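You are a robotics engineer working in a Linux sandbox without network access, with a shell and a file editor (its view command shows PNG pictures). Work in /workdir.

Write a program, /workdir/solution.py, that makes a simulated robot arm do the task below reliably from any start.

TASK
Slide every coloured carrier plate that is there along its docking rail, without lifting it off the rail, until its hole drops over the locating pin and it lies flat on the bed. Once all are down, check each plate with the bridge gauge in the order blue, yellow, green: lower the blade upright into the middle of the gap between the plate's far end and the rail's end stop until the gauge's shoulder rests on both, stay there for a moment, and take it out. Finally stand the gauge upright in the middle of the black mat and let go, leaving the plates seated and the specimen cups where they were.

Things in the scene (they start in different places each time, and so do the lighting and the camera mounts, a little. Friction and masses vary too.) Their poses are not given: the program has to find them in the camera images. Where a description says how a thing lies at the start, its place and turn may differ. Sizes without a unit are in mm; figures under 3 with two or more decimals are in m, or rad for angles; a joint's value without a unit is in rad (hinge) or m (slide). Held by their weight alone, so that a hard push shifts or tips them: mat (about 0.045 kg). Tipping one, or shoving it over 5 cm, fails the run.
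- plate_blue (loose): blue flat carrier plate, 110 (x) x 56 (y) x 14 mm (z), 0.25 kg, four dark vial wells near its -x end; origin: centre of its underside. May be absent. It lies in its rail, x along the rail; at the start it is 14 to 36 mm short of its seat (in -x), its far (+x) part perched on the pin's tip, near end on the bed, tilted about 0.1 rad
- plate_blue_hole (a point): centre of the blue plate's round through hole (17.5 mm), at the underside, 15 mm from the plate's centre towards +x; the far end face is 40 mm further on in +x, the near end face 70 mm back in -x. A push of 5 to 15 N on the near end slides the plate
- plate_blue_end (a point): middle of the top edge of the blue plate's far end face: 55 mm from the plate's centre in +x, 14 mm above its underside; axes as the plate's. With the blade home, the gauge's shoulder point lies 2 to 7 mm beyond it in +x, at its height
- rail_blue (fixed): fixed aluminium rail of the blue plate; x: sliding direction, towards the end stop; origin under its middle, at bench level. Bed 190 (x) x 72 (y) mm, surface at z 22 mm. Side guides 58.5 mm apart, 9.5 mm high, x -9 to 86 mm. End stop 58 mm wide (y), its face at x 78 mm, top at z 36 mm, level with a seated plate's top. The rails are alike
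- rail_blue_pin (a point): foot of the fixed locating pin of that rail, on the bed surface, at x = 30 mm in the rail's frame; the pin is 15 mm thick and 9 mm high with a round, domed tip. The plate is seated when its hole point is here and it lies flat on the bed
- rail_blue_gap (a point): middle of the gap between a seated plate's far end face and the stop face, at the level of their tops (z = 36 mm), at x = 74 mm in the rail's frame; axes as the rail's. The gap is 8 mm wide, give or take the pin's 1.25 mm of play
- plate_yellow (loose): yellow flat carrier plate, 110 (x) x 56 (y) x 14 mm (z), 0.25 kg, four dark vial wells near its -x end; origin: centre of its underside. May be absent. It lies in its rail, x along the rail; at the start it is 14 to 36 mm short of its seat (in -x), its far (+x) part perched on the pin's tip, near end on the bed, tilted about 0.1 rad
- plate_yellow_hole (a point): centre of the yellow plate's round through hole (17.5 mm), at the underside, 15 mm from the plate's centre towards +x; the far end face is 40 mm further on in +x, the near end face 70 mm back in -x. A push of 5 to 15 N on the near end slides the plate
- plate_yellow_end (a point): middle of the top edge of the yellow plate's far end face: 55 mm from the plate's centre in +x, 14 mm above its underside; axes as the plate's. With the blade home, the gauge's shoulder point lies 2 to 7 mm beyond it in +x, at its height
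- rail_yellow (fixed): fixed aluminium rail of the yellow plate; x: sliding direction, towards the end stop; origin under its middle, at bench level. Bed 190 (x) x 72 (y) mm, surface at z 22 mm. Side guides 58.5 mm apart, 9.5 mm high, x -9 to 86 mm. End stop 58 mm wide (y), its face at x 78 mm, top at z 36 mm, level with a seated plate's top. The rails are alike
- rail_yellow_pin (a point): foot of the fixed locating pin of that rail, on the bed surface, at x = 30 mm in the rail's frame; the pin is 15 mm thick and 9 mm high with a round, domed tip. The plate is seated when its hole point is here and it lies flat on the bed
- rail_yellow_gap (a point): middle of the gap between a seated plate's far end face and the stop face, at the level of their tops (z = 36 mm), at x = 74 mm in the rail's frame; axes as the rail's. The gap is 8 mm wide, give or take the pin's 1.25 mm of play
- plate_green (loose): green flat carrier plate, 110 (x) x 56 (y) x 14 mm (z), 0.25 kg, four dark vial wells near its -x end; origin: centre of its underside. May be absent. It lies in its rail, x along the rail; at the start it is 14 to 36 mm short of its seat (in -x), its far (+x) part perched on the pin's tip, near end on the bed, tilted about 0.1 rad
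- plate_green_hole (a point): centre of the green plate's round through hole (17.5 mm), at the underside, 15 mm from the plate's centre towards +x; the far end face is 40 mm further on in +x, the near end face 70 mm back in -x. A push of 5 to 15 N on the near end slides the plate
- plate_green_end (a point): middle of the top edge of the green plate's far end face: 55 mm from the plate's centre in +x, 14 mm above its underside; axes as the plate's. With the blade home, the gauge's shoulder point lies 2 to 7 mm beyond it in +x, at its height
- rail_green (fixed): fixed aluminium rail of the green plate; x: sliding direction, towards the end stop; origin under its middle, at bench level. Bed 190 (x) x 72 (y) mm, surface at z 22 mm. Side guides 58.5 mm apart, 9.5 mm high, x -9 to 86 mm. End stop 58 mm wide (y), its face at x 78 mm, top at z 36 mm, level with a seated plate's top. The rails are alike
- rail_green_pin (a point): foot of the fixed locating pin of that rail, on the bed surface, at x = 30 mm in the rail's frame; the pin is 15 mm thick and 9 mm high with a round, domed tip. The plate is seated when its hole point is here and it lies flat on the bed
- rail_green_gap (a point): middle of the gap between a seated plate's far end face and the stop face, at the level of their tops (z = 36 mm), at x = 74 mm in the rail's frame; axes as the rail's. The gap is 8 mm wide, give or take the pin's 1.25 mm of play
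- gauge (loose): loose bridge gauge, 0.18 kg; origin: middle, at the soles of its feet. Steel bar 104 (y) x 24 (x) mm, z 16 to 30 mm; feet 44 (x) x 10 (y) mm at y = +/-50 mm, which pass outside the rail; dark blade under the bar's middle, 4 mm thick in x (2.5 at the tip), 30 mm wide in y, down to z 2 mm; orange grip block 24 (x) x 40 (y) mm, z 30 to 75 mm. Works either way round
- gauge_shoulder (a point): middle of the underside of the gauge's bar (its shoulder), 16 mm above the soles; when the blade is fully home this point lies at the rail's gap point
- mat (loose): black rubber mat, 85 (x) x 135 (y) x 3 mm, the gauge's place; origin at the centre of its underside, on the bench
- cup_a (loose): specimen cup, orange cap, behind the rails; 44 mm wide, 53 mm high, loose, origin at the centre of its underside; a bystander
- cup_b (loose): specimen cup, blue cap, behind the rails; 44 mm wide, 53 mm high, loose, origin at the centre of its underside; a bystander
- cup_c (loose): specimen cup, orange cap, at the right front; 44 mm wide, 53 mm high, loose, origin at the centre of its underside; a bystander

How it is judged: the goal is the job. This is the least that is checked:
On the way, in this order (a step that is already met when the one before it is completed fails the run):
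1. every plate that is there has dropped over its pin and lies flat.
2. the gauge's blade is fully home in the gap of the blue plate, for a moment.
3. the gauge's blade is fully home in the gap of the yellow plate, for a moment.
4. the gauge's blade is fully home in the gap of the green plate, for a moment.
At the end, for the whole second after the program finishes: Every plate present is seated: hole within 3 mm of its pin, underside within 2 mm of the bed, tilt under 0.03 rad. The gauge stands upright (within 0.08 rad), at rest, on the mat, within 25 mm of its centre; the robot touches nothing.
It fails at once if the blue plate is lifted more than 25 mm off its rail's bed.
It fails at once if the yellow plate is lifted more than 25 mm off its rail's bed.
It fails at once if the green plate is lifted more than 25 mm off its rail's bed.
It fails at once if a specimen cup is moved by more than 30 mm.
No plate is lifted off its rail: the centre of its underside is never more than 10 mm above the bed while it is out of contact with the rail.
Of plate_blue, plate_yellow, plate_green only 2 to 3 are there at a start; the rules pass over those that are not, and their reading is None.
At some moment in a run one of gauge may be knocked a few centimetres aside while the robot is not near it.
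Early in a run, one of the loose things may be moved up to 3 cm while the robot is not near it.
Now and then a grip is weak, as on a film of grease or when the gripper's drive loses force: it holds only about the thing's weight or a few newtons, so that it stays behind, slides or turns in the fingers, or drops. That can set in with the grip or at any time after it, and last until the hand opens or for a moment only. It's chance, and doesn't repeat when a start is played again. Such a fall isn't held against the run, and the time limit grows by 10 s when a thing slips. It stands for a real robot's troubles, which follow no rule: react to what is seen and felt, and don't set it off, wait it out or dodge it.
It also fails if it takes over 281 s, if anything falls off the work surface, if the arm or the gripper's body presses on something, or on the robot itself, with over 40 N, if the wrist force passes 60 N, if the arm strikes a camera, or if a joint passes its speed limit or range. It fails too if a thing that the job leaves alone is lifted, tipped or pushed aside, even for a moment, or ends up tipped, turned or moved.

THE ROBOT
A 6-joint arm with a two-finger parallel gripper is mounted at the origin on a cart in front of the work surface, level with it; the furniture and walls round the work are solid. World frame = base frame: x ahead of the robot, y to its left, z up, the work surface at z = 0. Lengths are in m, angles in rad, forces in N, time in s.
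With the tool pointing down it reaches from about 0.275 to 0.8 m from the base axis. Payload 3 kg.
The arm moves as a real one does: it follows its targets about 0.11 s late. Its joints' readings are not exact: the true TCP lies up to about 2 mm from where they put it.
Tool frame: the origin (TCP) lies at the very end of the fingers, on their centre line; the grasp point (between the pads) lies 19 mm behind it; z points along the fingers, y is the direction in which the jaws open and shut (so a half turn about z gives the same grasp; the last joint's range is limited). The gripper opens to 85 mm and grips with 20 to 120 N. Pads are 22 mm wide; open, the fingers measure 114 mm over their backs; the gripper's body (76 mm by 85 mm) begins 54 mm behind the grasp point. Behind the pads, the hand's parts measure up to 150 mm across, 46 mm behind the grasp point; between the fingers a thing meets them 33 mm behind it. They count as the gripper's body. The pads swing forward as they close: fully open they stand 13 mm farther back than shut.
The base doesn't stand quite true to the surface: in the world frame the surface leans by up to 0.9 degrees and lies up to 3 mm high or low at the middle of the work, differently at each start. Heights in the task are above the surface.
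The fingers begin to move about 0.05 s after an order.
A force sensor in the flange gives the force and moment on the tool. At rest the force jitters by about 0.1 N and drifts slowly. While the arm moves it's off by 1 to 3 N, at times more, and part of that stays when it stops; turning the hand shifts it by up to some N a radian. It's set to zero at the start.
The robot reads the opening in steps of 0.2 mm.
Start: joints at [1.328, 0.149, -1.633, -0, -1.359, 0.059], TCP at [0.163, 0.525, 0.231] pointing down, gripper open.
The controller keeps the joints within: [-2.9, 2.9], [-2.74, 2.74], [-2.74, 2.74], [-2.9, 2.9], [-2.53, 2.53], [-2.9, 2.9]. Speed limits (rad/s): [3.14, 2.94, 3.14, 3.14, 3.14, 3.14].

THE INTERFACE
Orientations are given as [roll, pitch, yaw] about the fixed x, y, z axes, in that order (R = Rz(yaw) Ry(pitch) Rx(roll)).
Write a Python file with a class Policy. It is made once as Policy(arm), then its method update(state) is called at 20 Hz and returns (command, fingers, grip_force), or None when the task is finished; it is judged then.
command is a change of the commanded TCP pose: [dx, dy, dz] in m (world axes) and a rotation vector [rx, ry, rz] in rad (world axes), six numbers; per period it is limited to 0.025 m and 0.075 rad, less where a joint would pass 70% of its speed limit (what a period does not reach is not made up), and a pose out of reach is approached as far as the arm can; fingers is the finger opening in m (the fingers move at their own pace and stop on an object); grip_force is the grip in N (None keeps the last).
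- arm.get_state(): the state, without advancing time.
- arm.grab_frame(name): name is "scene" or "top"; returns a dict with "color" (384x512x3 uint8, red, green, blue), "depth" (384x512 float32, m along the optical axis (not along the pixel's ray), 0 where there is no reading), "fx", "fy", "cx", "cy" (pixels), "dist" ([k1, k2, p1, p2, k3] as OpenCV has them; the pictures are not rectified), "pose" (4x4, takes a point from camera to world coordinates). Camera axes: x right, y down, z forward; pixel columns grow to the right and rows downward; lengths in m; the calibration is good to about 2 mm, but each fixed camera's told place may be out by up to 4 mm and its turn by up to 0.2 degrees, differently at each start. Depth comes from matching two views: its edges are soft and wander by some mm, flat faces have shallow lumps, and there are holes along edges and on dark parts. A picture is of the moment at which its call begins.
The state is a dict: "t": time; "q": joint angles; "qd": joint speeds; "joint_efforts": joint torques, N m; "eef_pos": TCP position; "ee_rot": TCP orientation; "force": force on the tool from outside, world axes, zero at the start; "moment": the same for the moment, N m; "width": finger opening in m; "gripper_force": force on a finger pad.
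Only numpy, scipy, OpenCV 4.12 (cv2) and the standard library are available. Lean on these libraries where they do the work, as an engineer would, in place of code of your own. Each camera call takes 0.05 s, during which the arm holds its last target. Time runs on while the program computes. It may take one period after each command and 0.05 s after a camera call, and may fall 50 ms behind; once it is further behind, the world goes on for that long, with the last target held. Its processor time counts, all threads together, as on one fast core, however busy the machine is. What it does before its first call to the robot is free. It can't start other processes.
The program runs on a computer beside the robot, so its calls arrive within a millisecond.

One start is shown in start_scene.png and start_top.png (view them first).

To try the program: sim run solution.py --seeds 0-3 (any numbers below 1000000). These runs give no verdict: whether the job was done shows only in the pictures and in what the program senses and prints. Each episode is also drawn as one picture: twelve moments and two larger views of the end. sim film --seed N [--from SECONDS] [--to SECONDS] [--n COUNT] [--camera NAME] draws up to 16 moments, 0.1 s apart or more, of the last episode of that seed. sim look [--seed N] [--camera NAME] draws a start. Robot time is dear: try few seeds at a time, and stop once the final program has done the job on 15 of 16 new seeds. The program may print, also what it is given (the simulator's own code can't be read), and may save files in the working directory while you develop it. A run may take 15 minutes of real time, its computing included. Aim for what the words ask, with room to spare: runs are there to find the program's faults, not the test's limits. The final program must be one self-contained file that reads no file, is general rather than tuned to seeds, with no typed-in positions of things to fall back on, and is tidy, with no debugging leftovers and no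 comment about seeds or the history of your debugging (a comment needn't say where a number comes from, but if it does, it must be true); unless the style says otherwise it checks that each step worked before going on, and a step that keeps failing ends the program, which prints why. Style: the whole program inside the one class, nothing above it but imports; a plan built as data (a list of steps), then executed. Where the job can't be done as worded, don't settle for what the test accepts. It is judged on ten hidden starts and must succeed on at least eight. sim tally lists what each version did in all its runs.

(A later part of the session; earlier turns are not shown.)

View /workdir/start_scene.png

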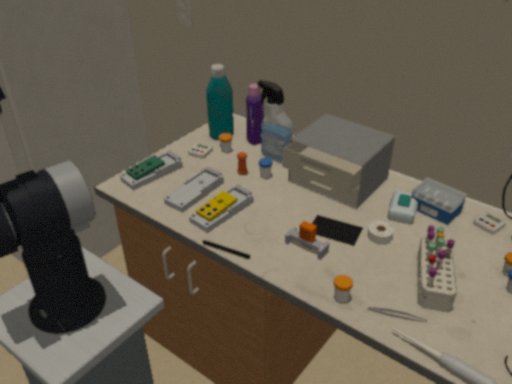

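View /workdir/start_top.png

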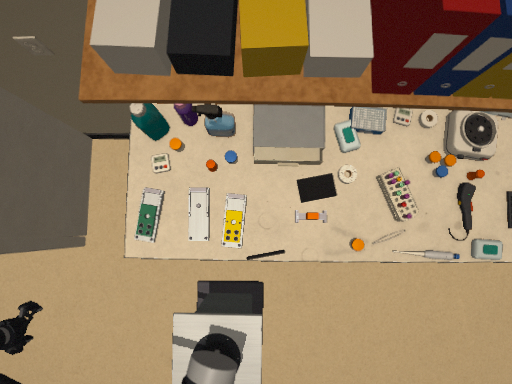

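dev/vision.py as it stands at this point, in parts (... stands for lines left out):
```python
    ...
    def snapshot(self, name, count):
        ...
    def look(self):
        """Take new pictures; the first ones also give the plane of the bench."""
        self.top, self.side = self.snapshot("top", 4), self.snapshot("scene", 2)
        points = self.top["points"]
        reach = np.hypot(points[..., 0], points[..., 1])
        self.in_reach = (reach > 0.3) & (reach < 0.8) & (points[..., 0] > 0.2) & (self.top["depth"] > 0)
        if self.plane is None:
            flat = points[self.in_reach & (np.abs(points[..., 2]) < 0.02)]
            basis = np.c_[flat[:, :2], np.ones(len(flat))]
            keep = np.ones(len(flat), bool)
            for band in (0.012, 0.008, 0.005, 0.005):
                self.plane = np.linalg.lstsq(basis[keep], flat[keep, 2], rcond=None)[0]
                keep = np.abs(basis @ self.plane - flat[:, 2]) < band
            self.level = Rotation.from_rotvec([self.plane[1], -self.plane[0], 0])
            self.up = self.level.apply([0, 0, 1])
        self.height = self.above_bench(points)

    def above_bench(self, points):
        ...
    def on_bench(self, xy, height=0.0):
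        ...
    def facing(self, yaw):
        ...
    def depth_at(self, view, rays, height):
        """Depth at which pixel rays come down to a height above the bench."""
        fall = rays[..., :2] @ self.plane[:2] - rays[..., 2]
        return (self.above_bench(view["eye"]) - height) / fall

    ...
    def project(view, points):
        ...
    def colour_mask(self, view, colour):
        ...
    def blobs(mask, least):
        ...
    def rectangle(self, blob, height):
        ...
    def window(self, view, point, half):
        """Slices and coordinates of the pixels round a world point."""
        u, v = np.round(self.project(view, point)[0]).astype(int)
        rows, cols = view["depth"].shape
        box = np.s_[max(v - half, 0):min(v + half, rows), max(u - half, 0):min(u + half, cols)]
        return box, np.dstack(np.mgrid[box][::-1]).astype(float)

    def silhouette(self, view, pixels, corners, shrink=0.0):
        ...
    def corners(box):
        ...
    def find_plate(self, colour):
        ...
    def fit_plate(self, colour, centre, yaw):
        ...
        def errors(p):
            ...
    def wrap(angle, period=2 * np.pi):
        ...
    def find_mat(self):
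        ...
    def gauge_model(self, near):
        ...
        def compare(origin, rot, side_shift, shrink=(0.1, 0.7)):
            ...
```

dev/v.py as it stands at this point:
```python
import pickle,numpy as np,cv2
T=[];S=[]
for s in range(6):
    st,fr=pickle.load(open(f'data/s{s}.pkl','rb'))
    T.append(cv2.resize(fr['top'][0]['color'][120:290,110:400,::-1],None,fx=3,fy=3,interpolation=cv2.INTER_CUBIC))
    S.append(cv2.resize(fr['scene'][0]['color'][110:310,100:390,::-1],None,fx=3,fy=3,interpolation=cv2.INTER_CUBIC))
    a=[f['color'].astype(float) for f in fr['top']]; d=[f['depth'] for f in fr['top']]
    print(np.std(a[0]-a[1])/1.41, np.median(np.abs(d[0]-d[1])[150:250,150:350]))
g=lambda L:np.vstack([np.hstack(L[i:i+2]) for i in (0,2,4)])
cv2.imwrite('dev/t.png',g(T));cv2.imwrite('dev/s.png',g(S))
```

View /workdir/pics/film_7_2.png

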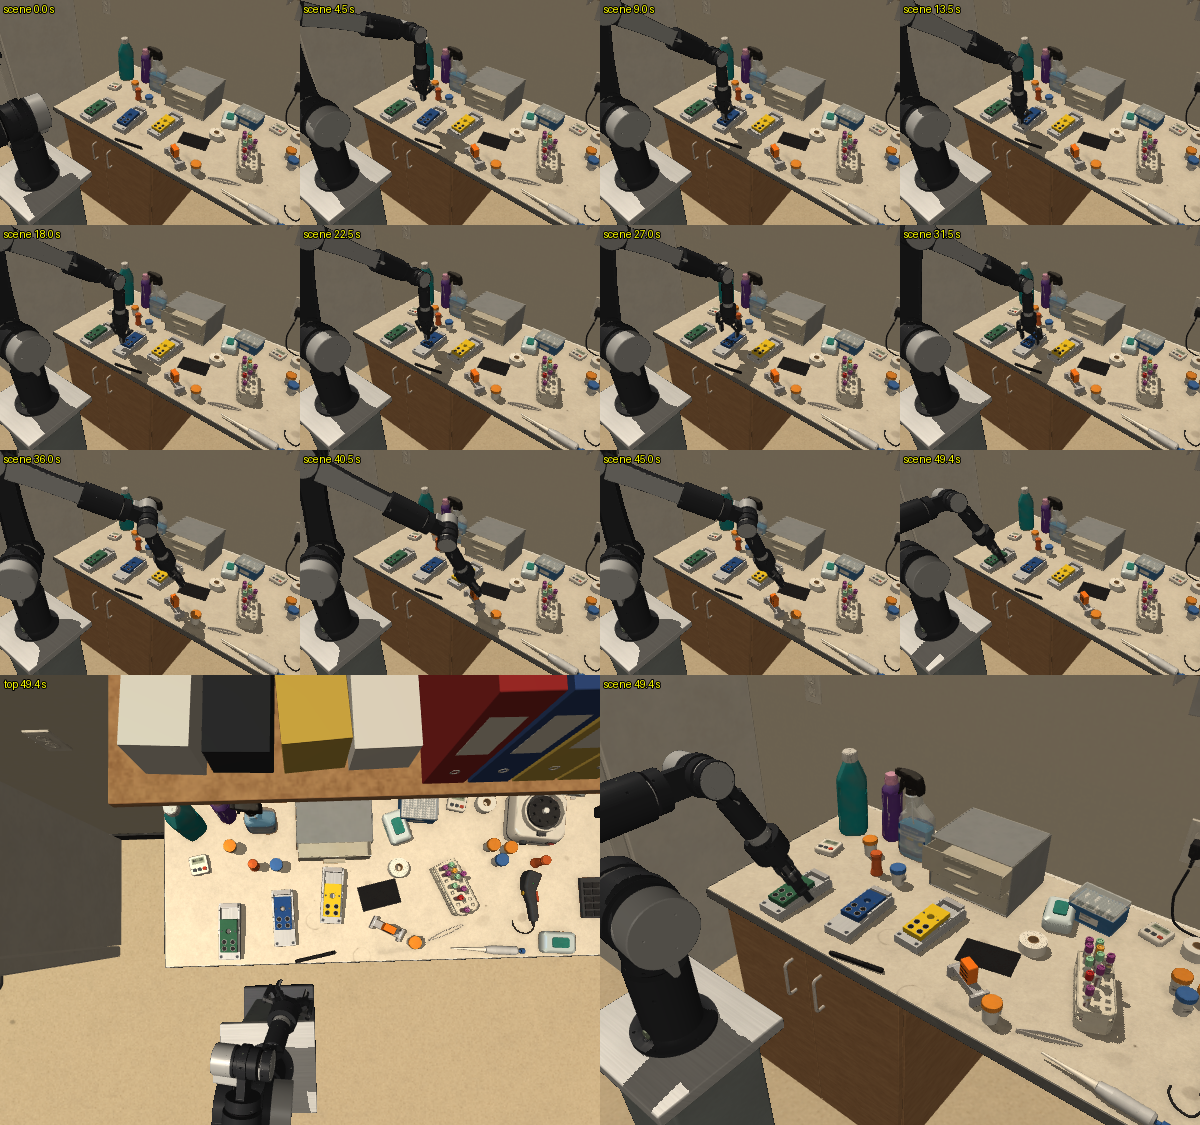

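```bash
cd /workdir; cat > solution.py <<'E'
from itertools import product

import cv2
import numpy as np
from scipy.ndimage import binary_dilation, binary_fill_holes, distance_transform_edt, gaussian_filter
from scipy.optimize import least_squares
from scipy.spatial.transform import Rotation
from scipy.special import expit


class Policy:
    """Seats the carrier plates, checks each with the bridge gauge and stands the gauge on its mat.

    The cameras place things to some mm ("seen" coordinates). Touch gives the rails in the arm's
    own coordinates, and the difference between the two (self.bias) corrects what is seen later.
    Steps and motions are generators that yield once per control period. Units: m, rad, N, s.
    """

    class StepFailed(Exception):
        pass

    PERIOD = 0.05
    ATTEMPTS = 5
    ORDER = ("blue", "yellow", "green")
    # Lowest hue, highest hue (degrees) and least saturation.
    COLOURS = {"blue": (190, 240, 0.45), "yellow": (42, 75, 0.55), "green": (110, 165, 0.3),
               "orange": (10, 48, 0.55)}

    RAIL_WIDTH = 0.072
    PLATE_LENGTH, PLATE_WIDTH, PLATE_THICKNESS = 0.110, 0.056, 0.014
    SEATED_TOP = 0.036      # top of a seated plate and of the end stop, above the bench
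    PERCHED_TOP = 0.041     # middle of the top of a plate that is perched on the pin
    PERCHED_TILT = 0.1
    GAP = 0.00675           # with the plate pushed up against the pin
    MAT_THICKNESS = 0.003

    # Grip block, bar and feet: (x, y, z) ranges in the gauge's frame.
    GAUGE_PARTS = (((-0.012, 0.012), (-0.020, 0.020), (0.030, 0.075)),
                   ((-0.012, 0.012), (-0.052, 0.052), (0.016, 0.030)),
                   ((-0.022, 0.022), (0.045, 0.055), (0.0, 0.030)),
                   ((-0.022, 0.022), (-0.055, -0.045), (0.0, 0.030)))
    BLOCK_WIDTH, BLOCK_MIDDLE = 0.040, 0.0525
    SHOULDER, BLADE_THICKNESS = 0.016, 0.004
    GRASP_HEIGHT = 0.056

    PAD_HALF_WIDTH, GRASP_BEHIND_TCP = 0.011, 0.019
    FULLY_OPEN, OPEN_FOR_BLOCK, GRIP_FORCE = 0.085, 0.070, 70.0
    LEAN = 0.38             # the hand leans back on the gauge, clear of tall things behind the rails
    TRAVEL_HEIGHT = 0.13    # of the empty hand's TCP
    CARRY_HEIGHT = 0.050    # of the gauge's soles
    PARK = np.array([0.26, 0.17, 0.20])     # a place where the arm hides nothing from the cameras

    def __init__(self, arm):
        self.arm = arm
        self.state = None
        self.pos = self.rot = None          # commanded TCP pose
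        self.fingers = self.FULLY_OPEN
        self.colours = dict(self.COLOURS)
        self.rays = {}
        self.top = self.side = None         # latest pictures
        self.plane = self.level = self.up = self.height = self.in_reach = None
        self.backdrop = None                # heights in the top picture without the gauge
        self.side_shift = None              # where the scene camera puts things, less the top camera
        self.bias = None
        self.plates = {}                    # colour: seen (centre of the top, yaw)
        self.seats = {}                     # colour: felt centre of the seated plate's top
        self.mat = None
        self.obstacles = self.other_orange = None
        self.held = None                    # gauge's (origin, rotation) in the tool frame
        self.rest = None                    # TCP position at which the held gauge is supported
        self.program = self.run()

    def update(self, state):
        self.state = state
        if self.pos is None:
            self.pos, self.rot = self.tcp()
        self.sent = (self.pos, self.rot)
        try:
            next(self.program)
        except StopIteration:
            return None
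        command = np.r_[self.pos - self.sent[0], (self.rot * self.sent[1].inv()).as_rotvec()]
        return command, self.fingers, self.GRIP_FORCE

    # ------------------------------------------------------------------ the plan

    def make_plan(self):
        colours = [colour for colour in self.ORDER if colour in self.plates]
        plan = []
        for colour in sorted(colours, key=lambda c: -self.plates[c][0][1]):
            plan += [(f"seat the {colour} plate", self.seat_plate, colour),
                     (f"feel the {colour} rail's sides", self.feel_rail, colour)]
        plan.append(("match the camera to the seated plates", self.match_camera))
        plan += [(f"gauge the {colour} plate", self.gauge_plate, colour) for colour in colours]
        plan.append(("stand the gauge on the mat", self.return_gauge))
        return plan

    def run(self):
        if (yield from self.execute([("find the plates", self.survey)])):
            if (yield from self.execute(self.make_plan())):
                print(f"{self.state['t']:.1f} s: job done")

    def execute(self, plan):
        for name, step, *args in plan:
            for attempt in range(self.ATTEMPTS):
                try:
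                    yield from step(*args, attempt)
                    print(f"{self.state['t']:.1f} s: {name}: done")
                    break
                except self.StepFailed as why:
                    print(f"{self.state['t']:.1f} s: {name}: {why}")
                yield from self.recover()
            else:
                print(f"Stopped: could not {name} in {self.ATTEMPTS} attempts.")
                return False
        return True

    def require(self, condition, why):
        if not condition:
            raise self.StepFailed(why)

    def recover(self):
        """After a failed step: put down what the hand holds and withdraw."""
        for action in (self.put_down, self.release, self.park):
            try:
                yield from action()
            except self.StepFailed as why:
                print(f"{self.state['t']:.1f} s: while recovering: {why}")

    # ------------------------------------------------------------------ plates

    def survey(self, attempt):
        self.look()
        found = {colour: self.find_plate(colour, seated=False) for colour in self.ORDER}
        self.plates = {colour: pose for colour, pose in found.items() if pose}
        yield
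        self.require(len(self.plates) >= 2, "fewer than two plates are seen")

    def plate_axes(self, colour):
        """The rail's x and y axes, and the tool pointing down with its jaws across the rail."""
        frame = self.facing(self.plates[colour][1])
        return frame.apply([1, 0, 0]), frame.apply([0, 1, 0]), frame * self.tool_on_gauge(0)

    def touch_top(self, point, margin):
        """Feel for a surface expected at a point; returns how much higher it is."""
        yield from self.move(point + margin * self.up, speed=0.15)
        touch = yield from self.probe(-self.up, 2 * margin, 0.010, 3.5)
        self.require(touch is not None, "the plate's top is not where it was expected")
        yield from self.move(touch + 0.008 * self.up, speed=0.1, settle=False)
        return (touch - point) @ self.up

    def seat_plate(self, colour, attempt):
        """Push the plate's near end until the pin stops it, then feel that it lies flat."""
        if attempt:
            self.look()
            pose = self.find_plate(colour, seated=False)
            self.require(pose, "the plate is not seen")
            self.plates[colour] = pose
            yield
        along, _, tool = self.plate_axes(colour)
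        centre = self.plates[colour][0] + (0 if self.bias is None else self.bias)
        behind = centre - (self.PLATE_LENGTH / 2 + self.PAD_HALF_WIDTH + 0.013) * along
        self.fingers = 0.0
        if self.bias is None:
            # Near this end the top is about equally high whether the plate is perched or seated.
            back = 0.038
            top = centre - back * along - (back - self.PAD_HALF_WIDTH) * self.PERCHED_TILT * self.up
            yield from self.travel(top, tool)
            self.bias = (yield from self.touch_top(top, 0.015)) * self.up
            behind = behind + self.bias
        else:
            yield from self.travel(behind, tool)

        flat_top = behind - (self.PERCHED_TOP - self.SEATED_TOP) * self.up
        yield from self.move(flat_top + 0.012 * self.up, speed=0.15)
        blocked = yield from self.probe(-self.up, 0.020, 0.018, 4.0)
        self.require(blocked is None, "the fingers came down on something behind the plate")
        stop = yield from self.probe(along, 0.075, 0.013, 16.0 if attempt else 8.0)
        self.require(stop is not None, "the pin did not stop the plate")
        yield from self.move(stop - 0.004 * along, speed=0.05, settle=False)
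        yield from self.move(self.pos + 0.020 * self.up, speed=0.1, settle=False)

        seat = flat_top + ((stop - flat_top) @ along + self.PAD_HALF_WIDTH + self.PLATE_LENGTH / 2) * along
        near = yield from self.touch_top(seat - 0.040 * along, 0.008)
        yield from self.move(self.pos + 0.008 * self.up, speed=0.1, settle=False)
        far = yield from self.touch_top(seat + 0.020 * along, 0.014)
        self.require(abs(far - near) < 0.0012, f"the plate is not flat: {1000 * (far - near):.1f} mm in 60 mm")
        self.seats[colour] = seat + (near + far) / 2 * self.up

    def feel_rail(self, colour, attempt):
        """Straddle the rail and close the fingers until one touches: that gives its centre line."""
        along, across, tool = self.plate_axes(colour)
        seat = self.seats[colour]
        station = seat + (-0.015, -0.055, -0.090)[attempt % 3] * along
        self.fingers = self.FULLY_OPEN
        if attempt:
            yield from self.travel(station, tool)
        yield from self.wait(0.3)
        for _ in range(3):
            yield from self.move(station + 0.008 * self.up, speed=0.15)
            yield from self.move(station - 0.006 * self.up, speed=0.08)
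            moment = self.state["moment"]
            if (yield from self.probe(-self.up, self.SEATED_TOP - 0.009, 0.018, 4.0)) is None:
                break
            station = station + 0.004 * np.sign((self.state["moment"] - moment) @ along) * across
            yield from self.move(self.pos + 0.015 * self.up, speed=0.1, settle=False)
        else:
            raise self.StepFailed("the fingers do not pass beside the rail")

        yield from self.wait(0.25)
        moment = self.state["moment"]
        while abs((self.state["moment"] - moment) @ along) < 0.15 and self.state["gripper_force"] < 1.5:
            self.require(self.fingers > self.RAIL_WIDTH - 0.004, "no rail between the fingers")
            self.fingers -= 0.0004
            yield
        slack = max(self.state["width"] - self.RAIL_WIDTH, 0) / 2
        middle = self.state["eef_pos"] + np.sign((self.state["moment"] - moment) @ along) * slack * across
        self.fingers = self.FULLY_OPEN
        yield from self.wait(0.2)
        self.seats[colour] = seat + ((middle - seat) @ across) * across
        error = self.seats[colour] - self.plates[colour][0]
        self.bias = (error @ across) * across + (error @ self.up + self.PERCHED_TOP - self.SEATED_TOP) * self.up
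        yield from self.move(middle + 0.05 * self.up, speed=0.1, settle=False)

    def match_camera(self, attempt):
        """Compare where the seated plates are seen with where they were felt."""
        yield from self.park()
        self.look()
        errors = []
        for colour, seat in self.seats.items():
            pose = self.find_plate(colour, seated=True)
            self.require(pose, f"the {colour} plate is not seen")
            errors.append(seat - pose[0])
        self.bias = np.mean(errors, axis=0)
        yield
        self.require(np.abs(errors - self.bias).max() < 0.005, "the plates are not seen where they were felt")

    # ------------------------------------------------------------------ gauging

    def gauge_plate(self, colour, attempt):
        """Lower the blade into the gap, centre it there and let the shoulder rest for a moment.

        The gauge is taken out by the lift with which the next carry begins.
        """
        along = self.plate_axes(colour)[0]
        frame = self.facing(self.plates[colour][1])
        home = self.seats[colour] + (self.PLATE_LENGTH + self.GAP) / 2 * along - self.SHOULDER * self.up
        if self.held is None:
            yield from self.take_gauge()
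        yield from self.carry(home, frame)
        target = self.tool_for(home, frame)[0]

        for shift in (0, 0.002, -0.002, 0.004, -0.004, 0.006, -0.006):
            above = target + shift * along + 0.026 * self.up
            yield from self.move(above, speed=0.1)
            self.check_gauge()
            touch = yield from self.probe(-self.up, 0.033, 0.012, 5.0)
            if touch is None:
                self.rest = self.pos
                raise self.StepFailed("the gauge gives way in the fingers")
            if (touch - target) @ self.up < 0.007:
                break
            yield from self.move(above, speed=0.1, settle=False)
        else:
            raise self.StepFailed("the blade does not find the gap")

        yield from self.move(touch + 0.004 * self.up, speed=0.03)
        wall = yield from self.probe(along, 0.007, 0.004, 2.5)
        self.require(wall is not None, "the end stop is not felt beside the blade")
        self.rest = touch
        middle = wall - (self.GAP - self.BLADE_THICKNESS) / 2 * along
        middle = target + ((middle - target) @ along) * along + ((touch - target) @ self.up) * self.up
        yield from self.move(middle + 0.005 * self.up, speed=0.03)
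        seated = yield from self.probe(-self.up, 0.009, 0.005, 4.0, keep_pressing=True)
        self.require(seated is not None and (seated - middle) @ self.up < 0.001, "the shoulder does not come to rest")
        force = self.state["force"] @ self.up
        yield from self.wait(1.0)
        self.require(self.state["force"] @ self.up > force - 3.0, "the gauge gives way in the fingers")
        self.rest = self.state["eef_pos"]
        self.held = (self.rot.inv().apply(home - middle), self.held[1])

    def return_gauge(self, attempt):
        """Stand the gauge in the middle of the mat, withdraw and look at the result."""
        if self.held is None:
            yield from self.take_gauge()
        centre, yaw = self.mat
        yield from self.carry(centre + self.bias, self.facing(self.away_from_base(yaw, centre)))
        yield from self.lower_onto(centre + self.bias)
        yield from self.release()
        yield from self.park()
        self.look()
        for colour, seat in self.seats.items():
            pose = self.find_plate(colour, seated=True)
            self.require(pose and np.linalg.norm(pose[0] + self.bias - seat) < 0.006, f"the {colour} plate has moved")
        yield
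        self.look()
        origin, _, upright = self.find_gauge()
        yield
        self.require(upright and np.linalg.norm(origin - centre) < 0.010, "the gauge is not standing in the middle")

    # ------------------------------------------------------------------ handling the gauge

    @staticmethod
    def tool_on_gauge(lean):
        return Rotation.from_euler("xy", [np.pi, -lean])

    def tool_for(self, origin, frame):
        """TCP pose that puts the held gauge at a pose."""
        tool = frame * self.held[1].inv()
        return origin - tool.apply(self.held[0]), tool

    def gauge_at(self, pos, rot):
        """Pose of the held gauge for a TCP pose."""
        return pos + rot.apply(self.held[0]), rot * self.held[1]

    def away_from_base(self, yaw, point):
        """Of a yaw and its opposite, the one that points away from the robot at this place."""
        azimuth = np.arctan2(point[1], point[0])
        return azimuth + self.wrap(yaw - azimuth, np.pi)

    def take_gauge(self):
        """Find the gauge and grip it; one that leans or lies is first stood on a free spot."""
        for _ in range(4):
            yield from self.park()
            self.look()
            origin, frame, upright = self.find_gauge()
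            self.map_surroundings(origin, frame)
            yield
            if upright:
                if (yield from self.grip(origin, frame, self.LEAN)):
                    return
            else:
                print(f"{self.state['t']:.1f} s: the gauge is not upright; standing it up")
                yield from self.stand_up(origin, frame)
        raise self.StepFailed("the gauge does not stay upright and in one place")

    def grip(self, origin, frame, lean):
        """Grip the block across its width. Returns False if the gauge has moved since the last look."""
        block = origin + frame.apply([0, 0, self.GRASP_HEIGHT])
        tool = frame * self.tool_on_gauge(lean)
        pointing = tool.apply([0, 0, 1])
        grasp = block + self.bias + self.GRASP_BEHIND_TCP * pointing
        self.fingers = self.OPEN_FOR_BLOCK
        yield from self.travel(grasp - 0.08 * pointing, tool)
        if self.block_has_moved(origin, frame):
            print(f"{self.state['t']:.1f} s: the gauge has moved; looking again")
            return False
        yield from self.move(grasp - 0.040 * pointing, speed=0.15)
        blocked = yield from self.probe(pointing, 0.040, 0.022, 5.0)
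        self.require(blocked is None, "the fingers came down on something")
        yield from self.wait(0.2)
        self.fingers = 0.0
        yield from self.wait(0.7)
        pos, rot = self.tcp()
        offset = rot.inv().apply(origin + self.bias - pos) * [1, 0, 1]     # the jaws centre it in y
        self.held, self.rest = (offset, self.tool_on_gauge(lean).inv()), pos
        self.require(abs(self.state["width"] - self.BLOCK_WIDTH) < 0.002, "the block is not square in the jaws")
        return True

    def stand_up(self, origin, frame):
        """Grip a leaning or fallen gauge from as near above as will do, and set it on its feet."""
        if frame.apply([0, 0, 1]) @ np.cross(frame.apply([0, 1, 0]), self.up) > 0:
            frame = frame * Rotation.from_euler("z", np.pi)
        x_up, _, z_up = frame.inv().apply(self.up)
        pitch = np.arctan2(x_up, z_up)      # how far it has fallen backwards, to its -x
        lean = -max(pitch - self.LEAN, 0) if pitch > self.LEAN else -pitch
        if not (yield from self.grip(origin, frame, lean)):
            return
        spot = self.free_spot(origin + self.bias)
        yield from self.move(self.pos + 0.07 * self.up, speed=0.1)
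        self.rest = None
        self.check_grip()
        # Leaning to the arm's left keeps the wrist within reach and off its singular pose.
        yaw = np.arctan2(spot[1], spot[0]) + 2.0 if abs(lean) > self.LEAN else frame.as_euler("xyz")[2]
        frame = self.facing(yaw)
        yield from self.move(*self.tool_for(spot + 0.10 * self.up, frame), speed=0.15, watch=self.check_grip)
        yield from self.lower_onto(spot, doubt=0.02)
        yield from self.release()

    def check_grip(self):
        self.require(abs(self.state["width"] - self.BLOCK_WIDTH) < 0.004, "the gauge has left the fingers")
        self.require(self.state["gripper_force"] > 0.3 * self.GRIP_FORCE, "the grip has lost its force")

    def check_gauge(self):
        """Besides the grip, check that the scene camera sees no orange astray round the held block."""
        self.check_grip()
        origin, frame = self.gauge_at(*self.tcp())
        corners = origin - self.bias + self.side_shift + frame.apply(self.corners(self.GAUGE_PARTS[0]))
        view = self.snapshot("scene", 1)
        box, pixels = self.window(view, corners.mean(0), 22)
        outside = self.silhouette(view, pixels, corners, shrink=-1.0) < 0.5
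        astray = self.colour_mask(view, "orange")[box] & outside & ~self.other_orange[box]
        self.require(astray.sum() < 15, "the gauge has shifted in the fingers")

    def carry(self, origin, frame):
        """Lift the gauge from where it rests and take it, low, to just above a pose."""
        start, start_frame = self.gauge_at(self.pos, self.rot)
        for goal, goal_frame, height in self.route(start, start_frame, origin, frame):
            here, here_frame = self.gauge_at(self.pos, self.rot)
            if self.rest is not None:
                # Slowly at first, so that the blade leaves the gap straight.
                yield from self.move(self.rest + 0.016 * self.up, speed=0.025, settle=False, watch=self.check_grip)
            if self.rest is not None or abs(here[2] - self.at_height(here, height)[2]) > 0.004:
                yield from self.move(*self.tool_for(self.at_height(here, height), here_frame), speed=0.1,
                                     watch=self.check_grip)
            self.check_gauge()
            self.rest = None
            yield from self.move(*self.tool_for(self.at_height(goal, height), goal_frame), speed=0.18,
                                 limit=8.0, watch=self.check_grip)
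        self.check_gauge()

    def lower_onto(self, spot, doubt=0.008):
        """Lower the held gauge until it stands at a spot whose height is known to within doubt."""
        pos = self.tool_for(spot, self.gauge_at(self.pos, self.rot)[1])[0]
        yield from self.move(pos + (doubt + 0.004) * self.up, speed=0.06)
        self.rest = pos
        yield from self.probe(-self.up, doubt + 0.011, 0.012, 4.0)

    def put_down(self):
        """Set a badly held gauge down: where it last rested if still above it, else on free bench."""
        if self.held is None or self.state["width"] < self.BLOCK_WIDTH / 2:
            return
        if self.rest is None:
            origin, frame = self.gauge_at(self.pos, self.rot)
            spot = self.free_spot(origin)
            if np.linalg.norm((spot - origin)[:2]) > 0.01:
                # It may hang low in the fingers, so it is carried higher than usual.
                height = self.CARRY_HEIGHT + 0.025
                yield from self.move(*self.tool_for(self.at_height(origin, height), frame), speed=0.08, settle=False)
                yield from self.move(*self.tool_for(self.at_height(spot, height), frame), speed=0.15, limit=8.0)
                yield from self.move(*self.tool_for(self.at_height(spot, 0.035), frame), speed=0.08)
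            self.rest = self.tool_for(spot, frame)[0] - 0.005 * self.up
        yield from self.wait(0.2)
        yield from self.probe(-self.up, (self.pos - self.rest) @ self.up, 0.018, 4.0)

    def release(self):
        """Open the hand, if it was gripping, and draw it back along the fingers."""
        if self.held is None:
            return
        self.held = self.rest = None
        self.fingers = self.OPEN_FOR_BLOCK
        yield from self.wait(0.7)
        yield from self.move(self.pos - self.rot.apply([0, 0, 0.06]), speed=0.12, settle=False)

    # ------------------------------------------------------------------ free space

    def at_height(self, point, height):
        """The point at a height above the bench, in the arm's coordinates."""
        return self.on_bench((point - self.bias)[:2], height) + self.bias

    def map_surroundings(self, origin, frame):
        """Note what the pictures show besides the gauge: heights, orange things and the mat."""
        def gauge_pixels(view, shift):
            mask = np.zeros(view["depth"].shape, np.uint8)
            for part in self.GAUGE_PARTS:
                uv = self.project(view, origin + shift + frame.apply(self.corners(part)))
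                cv2.fillConvexPoly(mask, cv2.convexHull(uv.round().astype(np.int32)), 1)
            return binary_dilation(mask, iterations=4)

        gauge = gauge_pixels(self.top, 0)
        behind = 0 if self.backdrop is None else self.backdrop
        self.backdrop = np.where(gauge | (self.top["depth"] == 0), behind, self.height)
        tall = self.in_reach & (self.backdrop > 0.10)
        heights = np.where(binary_dilation(tall, iterations=4), np.inf, gaussian_filter(self.backdrop, 0.7))
        keep = self.in_reach & (self.backdrop > 0.03)
        rays = self.top["rays"][keep]
        points = self.top["eye"] + rays * self.depth_at(self.top, rays, self.backdrop[keep])[:, None]
        self.obstacles = (points + self.bias, heights[keep])
        orange = self.colour_mask(self.side, "orange") & ~gauge_pixels(self.side, self.side_shift)
        self.other_orange = binary_dilation(orange | self.colour_mask(self.side, "yellow"), iterations=2)
        self.mat = self.find_mat() or self.mat
        self.require(self.mat, "the mat is not seen")

    def free_spot(self, near):
        """The nearest place on the bench where the gauge can stand at any yaw."""
        rays = self.top["rays"]
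        reach = self.depth_at(self.top, rays, 0)
        points = self.top["eye"] + rays * reach[..., None] + self.bias
        free = (np.abs(gaussian_filter(self.backdrop, 1.0)) < 0.006) & ~self.dark_mask()
        room = distance_transform_edt(free) * reach / self.top["fx"]
        radius = np.hypot(points[..., 0], points[..., 1])
        room[(radius < 0.42) | (radius > 0.68) | (points[..., 0] < 0.3)] = 0
        spots = points[room >= min(0.072, room.max())]
        return spots[np.linalg.norm(spots - near, axis=1).argmin()]

    def route(self, start, start_frame, goal, goal_frame):
        """Legs (end point, frame there, height) of a short, low way that keeps off tall things."""
        points, heights = self.obstacles
        turn = (goal_frame * start_frame.inv()).as_rotvec()

        def sweep(a, a_share, b, b_share):
            height, length = self.CARRY_HEIGHT, np.linalg.norm((b - a)[:2])
            crowding = 0
            for s in np.linspace(0, 1, int(length / 0.015) + 3):
                frame = Rotation.from_rotvec(turn * (a_share + s * (b_share - a_share))) * start_frame
                local = np.abs((points - a - s * (b - a)) @ frame.as_matrix())
                under = heights[(local[:, 0] < 0.032) & (local[:, 1] < 0.063)]
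                crowding += np.isinf(under).sum()
                height = max(height, under[np.isfinite(under)].max(initial=0) + 0.011)
            return height, 0.05 * length + 2 * (height - self.CARRY_HEIGHT) + 0.01 * crowding * height

        options = [[(start, 0), (goal, 1)]]
        for lane in max(start[0], goal[0]) - np.arange(0.03, 0.16, 0.03):
            way = [(start, 0), (goal, 1)]
            if start[0] > lane:
                way.insert(1, (np.r_[lane, start[1:]], 0))
            if goal[0] > lane:
                way.insert(-1, (np.r_[lane, goal[1:]], 1))
            options.append(way)
        best = None
        for way in options:
            sweeps = [sweep(*a, *b) for a, b in zip(way, way[1:])]
            cost = sum(leg_cost + 0.004 for _, leg_cost in sweeps)
            if best is None or cost < best[0]:
                best = cost, [(point, goal_frame if share else start_frame, height)
                              for (point, share), (height, _) in zip(way[1:], sweeps)]
        return best[1]

    # ------------------------------------------------------------------ motion

    def tcp(self):
        return self.state["eef_pos"].copy(), Rotation.from_euler("xyz", self.state["ee_rot"])

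    def wait(self, seconds):
        for _ in range(round(seconds / self.PERIOD)):
            yield

    def move(self, pos, rot=None, speed=0.35, settle=True, limit=20.0, watch=None):
        """Move on a straight line, stopping if the force grows by more than limit."""
        rot = self.rot if rot is None else rot
        allowed = max(limit, np.linalg.norm(self.state["force"]) + 4.0)
        for _ in range(3):
            start, start_rot = self.pos, self.rot
            turn = (rot * start_rot.inv()).as_rotvec()
            duration = max(1.5 * np.linalg.norm(pos - start) / speed, 1.5 * np.linalg.norm(turn) / 0.9, 0.25)
            steps = int(np.ceil(duration / self.PERIOD))
            for i in range(1, steps + (6 if settle else 2)):
                share = min(i / steps, 1)
                share = share * share * (3 - 2 * share)
                self.pos, self.rot = start + share * (pos - start), Rotation.from_rotvec(share * turn) * start_rot
                yield
                if np.linalg.norm(self.state["force"] - self.idle_force) > allowed:
                    self.pos = self.state["eef_pos"].copy()
                    raise self.StepFailed("the hand ran into something")
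                if watch:
                    watch()
            if not settle or self.arrived(pos, rot):
                return
            yield from self.wait(0.4)
            if self.arrived(pos, rot):
                return
            # The controller has dropped part of the motion: go on from where the arm is.
            self.sent = self.pos, self.rot = self.tcp()
        raise self.StepFailed("the arm does not reach the pose")

    idle_force = np.zeros(3)

    def arrived(self, pos, rot):
        actual, actual_rot = self.tcp()
        return np.linalg.norm(actual - pos) < 0.004 and (actual_rot * rot.inv()).magnitude() < 0.015

    def probe(self, direction, distance, speed, force, keep_pressing=False):
        """Creep in a direction until a force resists; returns the TCP position there, or None.

        Sideways drift from the joints' friction is steered out on the way.
        """
        start, unloaded = self.pos, self.state["force"]
        steer = np.zeros(3)
        for i in range(1, int(distance / (speed * self.PERIOD)) + 5):
            drift = start - self.state["eef_pos"]
            steer = np.clip(0.9 * steer + 0.3 * (drift - (drift @ direction) * direction), -0.0015, 0.0015)
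            self.pos = start + min(i * speed * self.PERIOD, distance) * direction + steer
            yield
            if (unloaded - self.state["force"]) @ direction > force:
                touch = self.state["eef_pos"].copy()
                if not keep_pressing:
                    self.pos = self.pos + ((touch - self.pos) @ direction) * direction
                    yield
                return touch
        return None

    def travel(self, point, tool):
        """Take the empty hand, above everything on the bench, to over a point."""
        height = max(self.on_bench(point[:2], self.TRAVEL_HEIGHT)[2], point[2])
        if self.pos[2] < height - 0.02:
            yield from self.move(np.r_[self.pos[:2], height], speed=0.25, settle=False)
        yield from self.move(np.r_[point[:2], height], tool)

    def park(self):
        if self.plane is not None and np.linalg.norm(self.pos - self.PARK) > 0.005:
            if self.pos[2] < self.TRAVEL_HEIGHT:
                yield from self.move(np.r_[self.pos[:2], self.TRAVEL_HEIGHT], speed=0.25, settle=False)
            yield from self.move(self.PARK, self.tool_on_gauge(0))

    # ------------------------------------------------------------------ pictures

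    def snapshot(self, name, count):
        """Average a few frames of one camera and add the pixels' rays."""
        frames = [self.arm.grab_frame(name) for _ in range(count)]
        view = dict(frames[0])
        view["K"] = np.array([[view["fx"], 0, view["cx"]], [0, view["fy"], view["cy"]], [0, 0, 1]])
        view["eye"] = view["pose"][:3, 3]
        view["color"] = np.mean([frame["color"] for frame in frames], axis=0, dtype=np.float32)
        view["hsv"] = cv2.cvtColor(view["color"], cv2.COLOR_RGB2HSV)
        depths = np.array([frame["depth"] for frame in frames])
        view["depth"] = depths.sum(0) / np.maximum((depths > 0).sum(0), 1)
        if name not in self.rays:
            rows, cols = view["depth"].shape
            pixels = np.dstack(np.meshgrid(np.arange(cols), np.arange(rows))).astype(float)
            flat = cv2.undistortPoints(pixels.reshape(-1, 1, 2), view["K"], view["dist"])
            self.rays[name] = np.dstack([flat.reshape(rows, cols, 2), np.ones((rows, cols))]) @ view["pose"][:3, :3].T
        view["rays"] = self.rays[name]
        return view

    def look(self):
        """Take new pictures; the first ones also give the plane of the bench."""
        self.top, self.side = self.snapshot("top", 4), self.snapshot("scene", 2)
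        points = self.top["points"] = self.top["eye"] + self.top["rays"] * self.top["depth"][..., None]
        radius = np.hypot(points[..., 0], points[..., 1])
        self.in_reach = (radius > 0.36) & (radius < 0.8) & (points[..., 0] > 0.3) & (self.top["depth"] > 0)
        if self.plane is None:
            flat = points[self.in_reach & (np.abs(points[..., 2]) < 0.02)]
            basis = np.c_[flat[:, :2], np.ones(len(flat))]
            keep = np.ones(len(flat), bool)
            for band in (0.012, 0.008, 0.005, 0.005):
                self.plane = np.linalg.lstsq(basis[keep], flat[keep, 2], rcond=None)[0]
                keep = np.abs(basis @ self.plane - flat[:, 2]) < band
            self.level = Rotation.from_rotvec([self.plane[1], -self.plane[0], 0])
            self.up = self.level.apply([0, 0, 1])
        self.height = self.above_bench(points)

    def above_bench(self, points):
        return points[..., 2] - points[..., :2] @ self.plane[:2] - self.plane[2]

    def on_bench(self, xy, height=0.0):
        return np.array([xy[0], xy[1], np.dot(xy, self.plane[:2]) + self.plane[2] + height])

    def facing(self, yaw):
        return self.level * Rotation.from_euler("z", yaw)

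    def depth_at(self, view, rays, height):
        """Depth at which pixel rays come down to a height above the bench."""
        return (self.above_bench(view["eye"]) - height) / (rays[..., :2] @ self.plane[:2] - rays[..., 2])

    @staticmethod
    def wrap(angle, period=2 * np.pi):
        return (angle + period / 2) % period - period / 2

    @staticmethod
    def corners(box):
        return np.array(list(product(*box)))

    @staticmethod
    def project(view, points):
        local = (np.atleast_2d(points) - view["eye"]) @ view["pose"][:3, :3]
        return cv2.projectPoints(local, np.zeros(3), np.zeros(3), view["K"], view["dist"])[0][:, 0]

    def window(self, view, point, half):
        """Slices and coordinates of the pixels round a world point."""
        rows, cols = view["depth"].shape
        u, v = np.clip(self.project(view, point)[0].round(), half, [cols - half, rows - half]).astype(int)
        box = np.s_[v - half:v + half, u - half:u + half]
        return box, np.dstack(np.mgrid[box][::-1]).astype(float)

    def silhouette(self, view, pixels, corners, shrink=0.0):
        """Soft picture (0 to 1) of the convex body with these corners, less a rim of shrink pixels."""
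        uv = self.project(view, corners)
        hull = uv[cv2.convexHull(uv.astype(np.float32), returnPoints=False)[:, 0]]
        edge = np.roll(hull, -1, axis=0) - hull
        normal = edge[:, ::-1] * [1, -1] / np.linalg.norm(edge, axis=1)[:, None]
        outside = (normal @ pixels.reshape(-1, 2).T - (hull * normal).sum(1)[:, None]).max(0)
        return expit(-(outside + shrink) / 0.3).reshape(pixels.shape[:2])

    def colour_mask(self, view, colour):
        low, high, least = self.colours[colour]
        hue, saturation, value = cv2.split(view["hsv"])
        return (hue > low) & (hue < high) & (saturation > least) & (value > 25)

    def dark_mask(self):
        value = self.top["hsv"][..., 2]
        return value < 0.3 * np.median(value[self.in_reach & (np.abs(self.height) < 0.005)])

    @staticmethod
    def blobs(mask, least):
        _, labels, stats, _ = cv2.connectedComponentsWithStats(mask.astype(np.uint8))
        return [labels == i for i in np.flatnonzero(stats[:, cv2.CC_STAT_AREA] >= least) if i]

    def rectangle(self, blob, height):
        """Centre, yaw of the long side, (long, short) sides and centroid of a level patch."""
        rays = self.top["rays"][blob]
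        xy = (self.top["eye"] + rays * self.depth_at(self.top, rays, height)[:, None])[:, :2]
        centre, (a, b), angle = cv2.minAreaRect(xy.astype(np.float32))
        yaw = np.radians(angle) + (np.pi / 2 if b > a else 0)
        return np.array(centre), yaw, np.array([max(a, b), min(a, b)]), xy.mean(0)

    # ------------------------------------------------------------------ finding things

    def find_plate(self, colour, seated):
        """Seen centre of a plate's top and its yaw; None if it is not there."""
        height, tilt = (self.SEATED_TOP, 0) if seated else (self.PERCHED_TOP, self.PERCHED_TILT)
        mask = self.colour_mask(self.top, colour) & (np.abs(self.height - height) < 0.025)
        for blob in self.blobs(mask, 150):
            centre, yaw, sides, centroid = self.rectangle(blob, height)
            if np.abs(sides - [self.PLATE_LENGTH, self.PLATE_WIDTH]).max() < 0.012 and self.in_reach[blob].any():
                break
        else:
            return None
        # The dark wells are at the near end, so most of the colour is towards the far end.
        if (centroid - centre) @ [np.cos(yaw), np.sin(yaw)] < 0:
            yaw += np.pi

        # Match the outline in both cameras, which share the yaw but not quite the place.
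        targets = []
        for view in (self.top, self.side):
            box, pixels = self.window(view, self.on_bench(centre, height), 26)
            blobs = self.blobs(self.colour_mask(view, colour)[box], 100)
            if blobs:
                targets.append((view, pixels, binary_fill_holes(max(blobs, key=np.sum))))
        body = self.corners([(-1, 1), (-1, 1), (-1, 0)]) * [self.PLATE_LENGTH / 2, self.PLATE_WIDTH / 2, 0.010]

        def errors(p):
            turned = (self.facing(p[0]) * Rotation.from_euler("y", -tilt)).apply(body)
            return np.concatenate([(self.silhouette(view, pixels, turned + self.on_bench(xy, height)) - seen).ravel()
                                   for (view, pixels, seen), xy in zip(targets, p[1:].reshape(-1, 2))])

        fit = least_squares(errors, np.r_[yaw, np.tile(centre, len(targets))],
                            x_scale=[0.02] + [0.001] * 2 * len(targets), max_nfev=15).x
        return self.on_bench(fit[1:3], height), self.wrap(fit[0])

    def find_mat(self):
        """Seen centre of the mat's top and the yaw of its short side; None if it is not seen whole."""
        dark = self.dark_mask() & ((self.top["depth"] == 0) | (np.abs(self.height) < 0.02))
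        for blob in self.blobs(cv2.morphologyEx(dark.astype(np.uint8), cv2.MORPH_OPEN, np.ones((3, 3))), 300):
            centre, yaw, sides, _ = self.rectangle(blob, self.MAT_THICKNESS)
            if np.abs(sides - [0.135, 0.085]).max() < 0.012:
                return self.on_bench(centre, self.MAT_THICKNESS), yaw + np.pi / 2
        return None

    def gauge_model(self, near):
        """A function that compares a pose of the gauge with the pictures round a point.

        It returns the residuals (the block's outline in both cameras, the relief from above)
        and a misfit, which is near 0 for a good match.
        """
        patches = []
        for view in (self.top, self.side):
            box, pixels = self.window(view, near, 16)
            patches.append((view, pixels, self.colour_mask(view, "orange")[box]))
        box, pixels = self.window(self.top, near, 25)
        rays, depth = self.top["rays"][box], self.top["depth"][box]
        ground = self.depth_at(self.top, rays, 0 if self.backdrop is None else self.backdrop[box])
        parts = [self.corners(part) for part in self.GAUGE_PARTS]

        def compare(origin, frame, side_shift):
            placed = [origin + frame.apply(part) for part in parts]
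            drawn = [self.silhouette(view, uv, placed[0] + shift, rim)
                     for (view, uv, _), shift, rim in zip(patches, (0, side_shift), (0.2, 0.5))]
            outline = [image - seen for image, (_, _, seen) in zip(drawn, patches)]
            model, footprint = ground, np.zeros_like(ground)
            local = np.moveaxis(rays @ frame.as_matrix(), -1, 0)
            eye = frame.inv().apply(self.top["eye"] - origin)
            for i in np.argsort([corners[:, 2].max() for corners in placed]):
                faces = (np.array(self.GAUGE_PARTS[i]) - eye[:, None])[..., None, None]
                entry = (faces / local[:, None]).min(1).max(0)
                span = (placed[i] - self.top["eye"]) @ self.top["pose"][:3, 2]
                cover = self.silhouette(self.top, pixels, placed[i])
                model = model + cover * np.minimum(np.clip(entry, span.min(), span.max()) - model, 0)
                footprint = np.maximum(footprint, cover)
            relief = np.tanh((gaussian_filter(model - ground, 1.3) + ground - depth) / 0.015) * (depth > 0)
            misfit = ((relief ** 2 * footprint).sum() / (footprint.sum() + 1)
                      + (outline[0] ** 2 * drawn[0]).sum() / (drawn[0].sum() + 1))
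            return np.concatenate([outline[0].ravel(), 0.5 * outline[1].ravel(), relief.ravel()]), misfit

        return compare

    def find_gauge(self):
        """Seen origin and rotation of the gauge, however it lies, and whether it is upright."""
        shift = np.zeros(3) if self.side_shift is None else self.side_shift
        pitches = (0,) if self.backdrop is None else (0, 0.8, 1.6)
        guesses = []
        for blob in self.blobs(self.colour_mask(self.top, "orange") & self.in_reach & (self.height < 0.14), 40):
            if blob.sum() > 260:
                continue
            top = np.percentile(self.height[blob], 80)
            for pitch in pitches:
                height = top - 0.0225 * np.cos(pitch) - 0.012 * np.sin(pitch)
                block = self.on_bench(self.rectangle(blob, height)[3], height)
                compare = self.gauge_model(block)
                trials = []
                for yaw in np.arange(0, 2 * np.pi if pitch else np.pi, np.pi / 10):
                    frame = self.facing(yaw) * Rotation.from_euler("y", pitch)
                    misfit = compare(block - frame.apply([0, 0, self.BLOCK_MIDDLE]), frame, shift)[1]
                    trials.append((misfit, block, frame, compare, blob))
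                guesses.append(min(trials, key=lambda trial: trial[0]))
        self.require(guesses, "the gauge is not seen")

        def refine(_, block, frame, compare, blob):
            def pose(p):
                turned = Rotation.from_rotvec(p[3:6]) * frame
                return block + p[:3] - turned.apply([0, 0, self.BLOCK_MIDDLE]), turned, shift + np.r_[p[6:], 0]

            stiffness = 0 if self.side_shift is None else 1000
            p = least_squares(lambda p: np.r_[compare(*pose(p))[0], stiffness * p[6:]], np.zeros(8),
                              x_scale=[0.002] * 3 + [0.05] * 3 + [0.002] * 2, max_nfev=15, ftol=1e-3).x
            return compare(*pose(p))[1], *pose(p), compare, blob

        guesses.sort(key=lambda guess: guess[0])
        fits = [refine(*guess) for guess in guesses[:3] if guess[0] < guesses[0][0] + 0.2]
        misfit, origin, frame, shift, compare, blob = min(fits, key=lambda fit: fit[0])
        self.require(misfit < 0.45, "the gauge is not seen")

        # Standing upright, it is on the bench, on the mat or in a gap: fit it again as such.
        stand = min((0, self.SEATED_TOP - self.SHOULDER), key=lambda h: abs(h - self.above_bench(origin)))
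        if frame.apply([0, 0, 1]) @ self.up < np.cos(0.15) or abs(stand - self.above_bench(origin)) > 0.008:
            return origin, frame, False

        def standing(p):
            return self.on_bench(p[:2], stand), self.facing(p[2]), np.r_[p[3:], 0]

        block = origin + frame.apply([0, 0, self.BLOCK_MIDDLE])
        start = np.r_[block[:2], self.away_from_base(frame.as_euler("xyz")[2], origin), shift[:2]]
        origin, frame, self.side_shift = standing(least_squares(
            lambda p: compare(*standing(p))[0], start, x_scale=[0.002, 0.002, 0.05, 0.002, 0.002], max_nfev=12).x)
        # Its own hue tells the block from the yellow plate when the two come together.
        low, _, least = self.colours["orange"]
        self.colours["orange"] = (low, np.median(self.top["hsv"][blob, 0]) + 8, least)
        return origin, frame, True

    def block_has_moved(self, origin, frame):
        """True if neither camera still sees the block where the last look showed it."""
        corners = origin + frame.apply(self.corners(self.GAUGE_PARTS[0]))
        for name, old, shift in (("top", self.top, 0), ("scene", self.side, self.side_shift)):
            box, pixels = self.window(old, corners.mean(0), 16)
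            before = self.colour_mask(old, "orange")[box] & (self.silhouette(old, pixels, corners + shift) > 0.5)
            now = self.colour_mask(self.snapshot(name, 1), "orange")[box]
            if (before & now).sum() > 0.85 * before.sum():
                return False
        return True
E
cat > dev/tail.py <<'E'


_Base = Policy
import pickle, os, sys
np.set_printoptions(suppress=True, precision=2, linewidth=200)
class Policy(_Base):
    def __init__(s, arm):
        super().__init__(arm); s.log=[]; s.views=[]; s.key=None
    def note(s,*a): print('      [%.1f]'%s.state['t'],*a)
    def update(s, st):
        try: r=super().update(st)
        except Exception:
            import traceback; traceback.print_exc(file=sys.stdout); r=None
        s.log.append((st,s.pos,s.fingers,s.held is not None))
        if r is None:
            pickle.dump((s.log,s.views),open('/workdir/data/run_%s.pkl'%s.key,'wb')); print('key',s.key)
        return r
    def look(s):
        super().look()
        if s.key is None: s.key='%d'%round(s.top['eye'][0]*1e5)
        s.views.append((s.state['t'],{n:{k:(v[k].astype(np.float16) if k=='color' else v[k]) for k in('color','depth','fx','fy','cx','cy','dist','pose')} for n,v in(('top',s.top),('scene',s.side))}))
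    def find_plate(s,c,seated):
        r=super().find_plate(c,seated)
        if r and seated and s.mat is None: s.note(c,'dyaw %.3f'%(r[1]-s.plates[c][1]),'felt-seen',(s.seats[c]-r[0])*1e3)
        return r
    def find_gauge(s):
        r=super().find_gauge(); s.note('gauge',r[0]*1e3,r[1].as_euler('xyz'),r[2],'mat',None if s.mat is None else s.mat[0]*1e3); return r
    def route(s,*a):
        r=super().route(*a); s.note('route',[(p[:2].round(2).tolist(),round(float(h),3)) for p,_,h in r]); return r
    def gauge_plate(s,c,a):
        s.cur=c
        yield from super().gauge_plate(c,a)
        s.cur=None
    cur=None
    def probe(s,d,*a,**k):
        st=s.pos
        r=yield from super().probe(d,*a,**k)
        if s.cur and s.held is not None:
            c=s.cur; f=s.facing(s.plates[c][1]); home=s.seats[c]+f.apply([(.11+s.GAP)/2,0,-.016])
            s.note('probe',d.round(0),'gauge-home',f.inv().apply(s.state['eef_pos']-s.tool_for(home,f)[0])*1e3,'hit' if r is not None else 'none','F',s.state['force'],'q',s.state['q'][3:])
        return r
E
cat > dev/go.sh <<'E'
#!/bin/bash
cd /workdir; cat solution.py dev/tail.py $2 > dev/run.py; sim run dev/run.py --seeds $1
E
chmod +x dev/go.sh
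cat > dev/t2.py <<'E'
import sys,pickle,time,numpy as np;sys.path.insert(0,'.')
np.set_printoptions(suppress=True,precision=3)
from solution import Policy
class A:
    def __init__(s,fr): s.fr=fr;s.i=0
    def grab_frame(s,n): s.i+=1; return s.fr[n][s.i%len(s.fr[n])]
for s in range(6):
    st,fr=pickle.load(open(f'data/s{s}.pkl','rb'))
    p=Policy(A(fr));p.look();p.bias=np.zeros(3)
    pl={c:p.find_plate(c,False) for c in p.ORDER}
    for k in range(2):
        t=time.time();o,f,u=p.find_gauge();t=time.time()-t;p.map_surroundings(o,f)
        print(s,o,f.as_euler('xyz'),u,p.side_shift,round(t,2),p.colours['orange'])
    print('  ',p.mat,p.free_spot(o),[c for c in pl if pl[c]])
E
OMP_NUM_THREADS=1 python3 dev/t2.py
```

```text
0 [ 0.543 -0.332  0.001] [ 0.006  0.007 -0.546] True [-0.     0.001  0.   ] 0.93 (10, np.float32(35.94872), 0.55)
0 [ 0.677  0.122 -0.024] [0.012 0.194 0.752] False [-0.     0.001  0.   ] 1.32 (10, np.float32(35.94872), 0.55)
   (array([ 0.477, -0.258,  0.005]), np.float64(3.0619935649264693)) [ 0.619 -0.158  0.002] ['blue', 'yellow', 'green']
1 [ 0.482 -0.249 -0.004] [-0.009  0.005 -1.135] True [0.009 0.001 0.   ] 1.1 (10, np.float32(36.6836), 0.55)
1 [ 0.741  0.097 -0.038] [0.042 0.169 1.271] False [0.009 0.001 0.   ] 1.29 (10, np.float32(36.6836), 0.55)
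   (array([ 0.582, -0.414, -0.002]), np.float64(3.1225417307319114)) [ 0.605 -0.165 -0.005] ['blue', 'yellow']
2 [ 0.416 -0.387  0.002] [ 0.011  0.    -0.526] True [-0.008 -0.001  0.   ] 0.87 (10, np.float32(36.105972), 0.55)
2 [ 0.763  0.119 -0.033] [-0.165 -0.046  2.407] False [-0.008 -0.001  0.   ] 1.34 (10, np.float32(36.105972), 0.55)
   (array([ 0.572, -0.392,  0.005]), np.float64(3.34374322508362)) [0.583 0.231 0.009] ['blue', 'yellow', 'green']
3 [ 0.426 -0.328 -0.003] [ 0.015  0.003 -1.638] True [-0.001  0.004  0.   ] 0.99 (10, np.float32(37.51246), 0.55)
3 [ 0.747  0.151 -0.027] [0.017 0.08  0.707] False [-0.001  0.004  0.   ] 1.31 (10, np.float32(37.51246), 0.55)
   (array([ 0.575, -0.408,  0.002]), np.float64(3.2618693474409346)) [0.582 0.225 0.   ] ['blue', 'yellow']
4 [ 0.419 -0.314  0.002] [-0.011  0.002 -1.142] True [0.005 0.003 0.   ] 1.18 (10, np.float32(47.068104), 0.55)
4 [ 0.419 -0.314  0.002] [-0.011  0.002 -1.141] True [0.006 0.004 0.   ] 1.79 (10, np.float32(47.068104), 0.55)
   (array([ 0.578, -0.393,  0.004]), np.float64(3.1092754600777903)) [ 0.455 -0.368  0.002] ['blue', 'yellow', 'green']
5 [ 0.411 -0.439 -0.007] [ 0.011  0.005 -0.331] True [0.01  0.001 0.   ] 1.33 (10, np.float32(47.101124), 0.55)
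5 [ 0.709  0.11  -0.031] [ 0.039 -0.157  0.693] False [0.01  0.001 0.   ] 1.33 (10, np.float32(47.101124), 0.55)
   (array([ 0.524, -0.402, -0.004]), np.float64(2.93797521296755)) [ 0.604  0.133 -0.001] ['blue', 'yellow', 'green']
```

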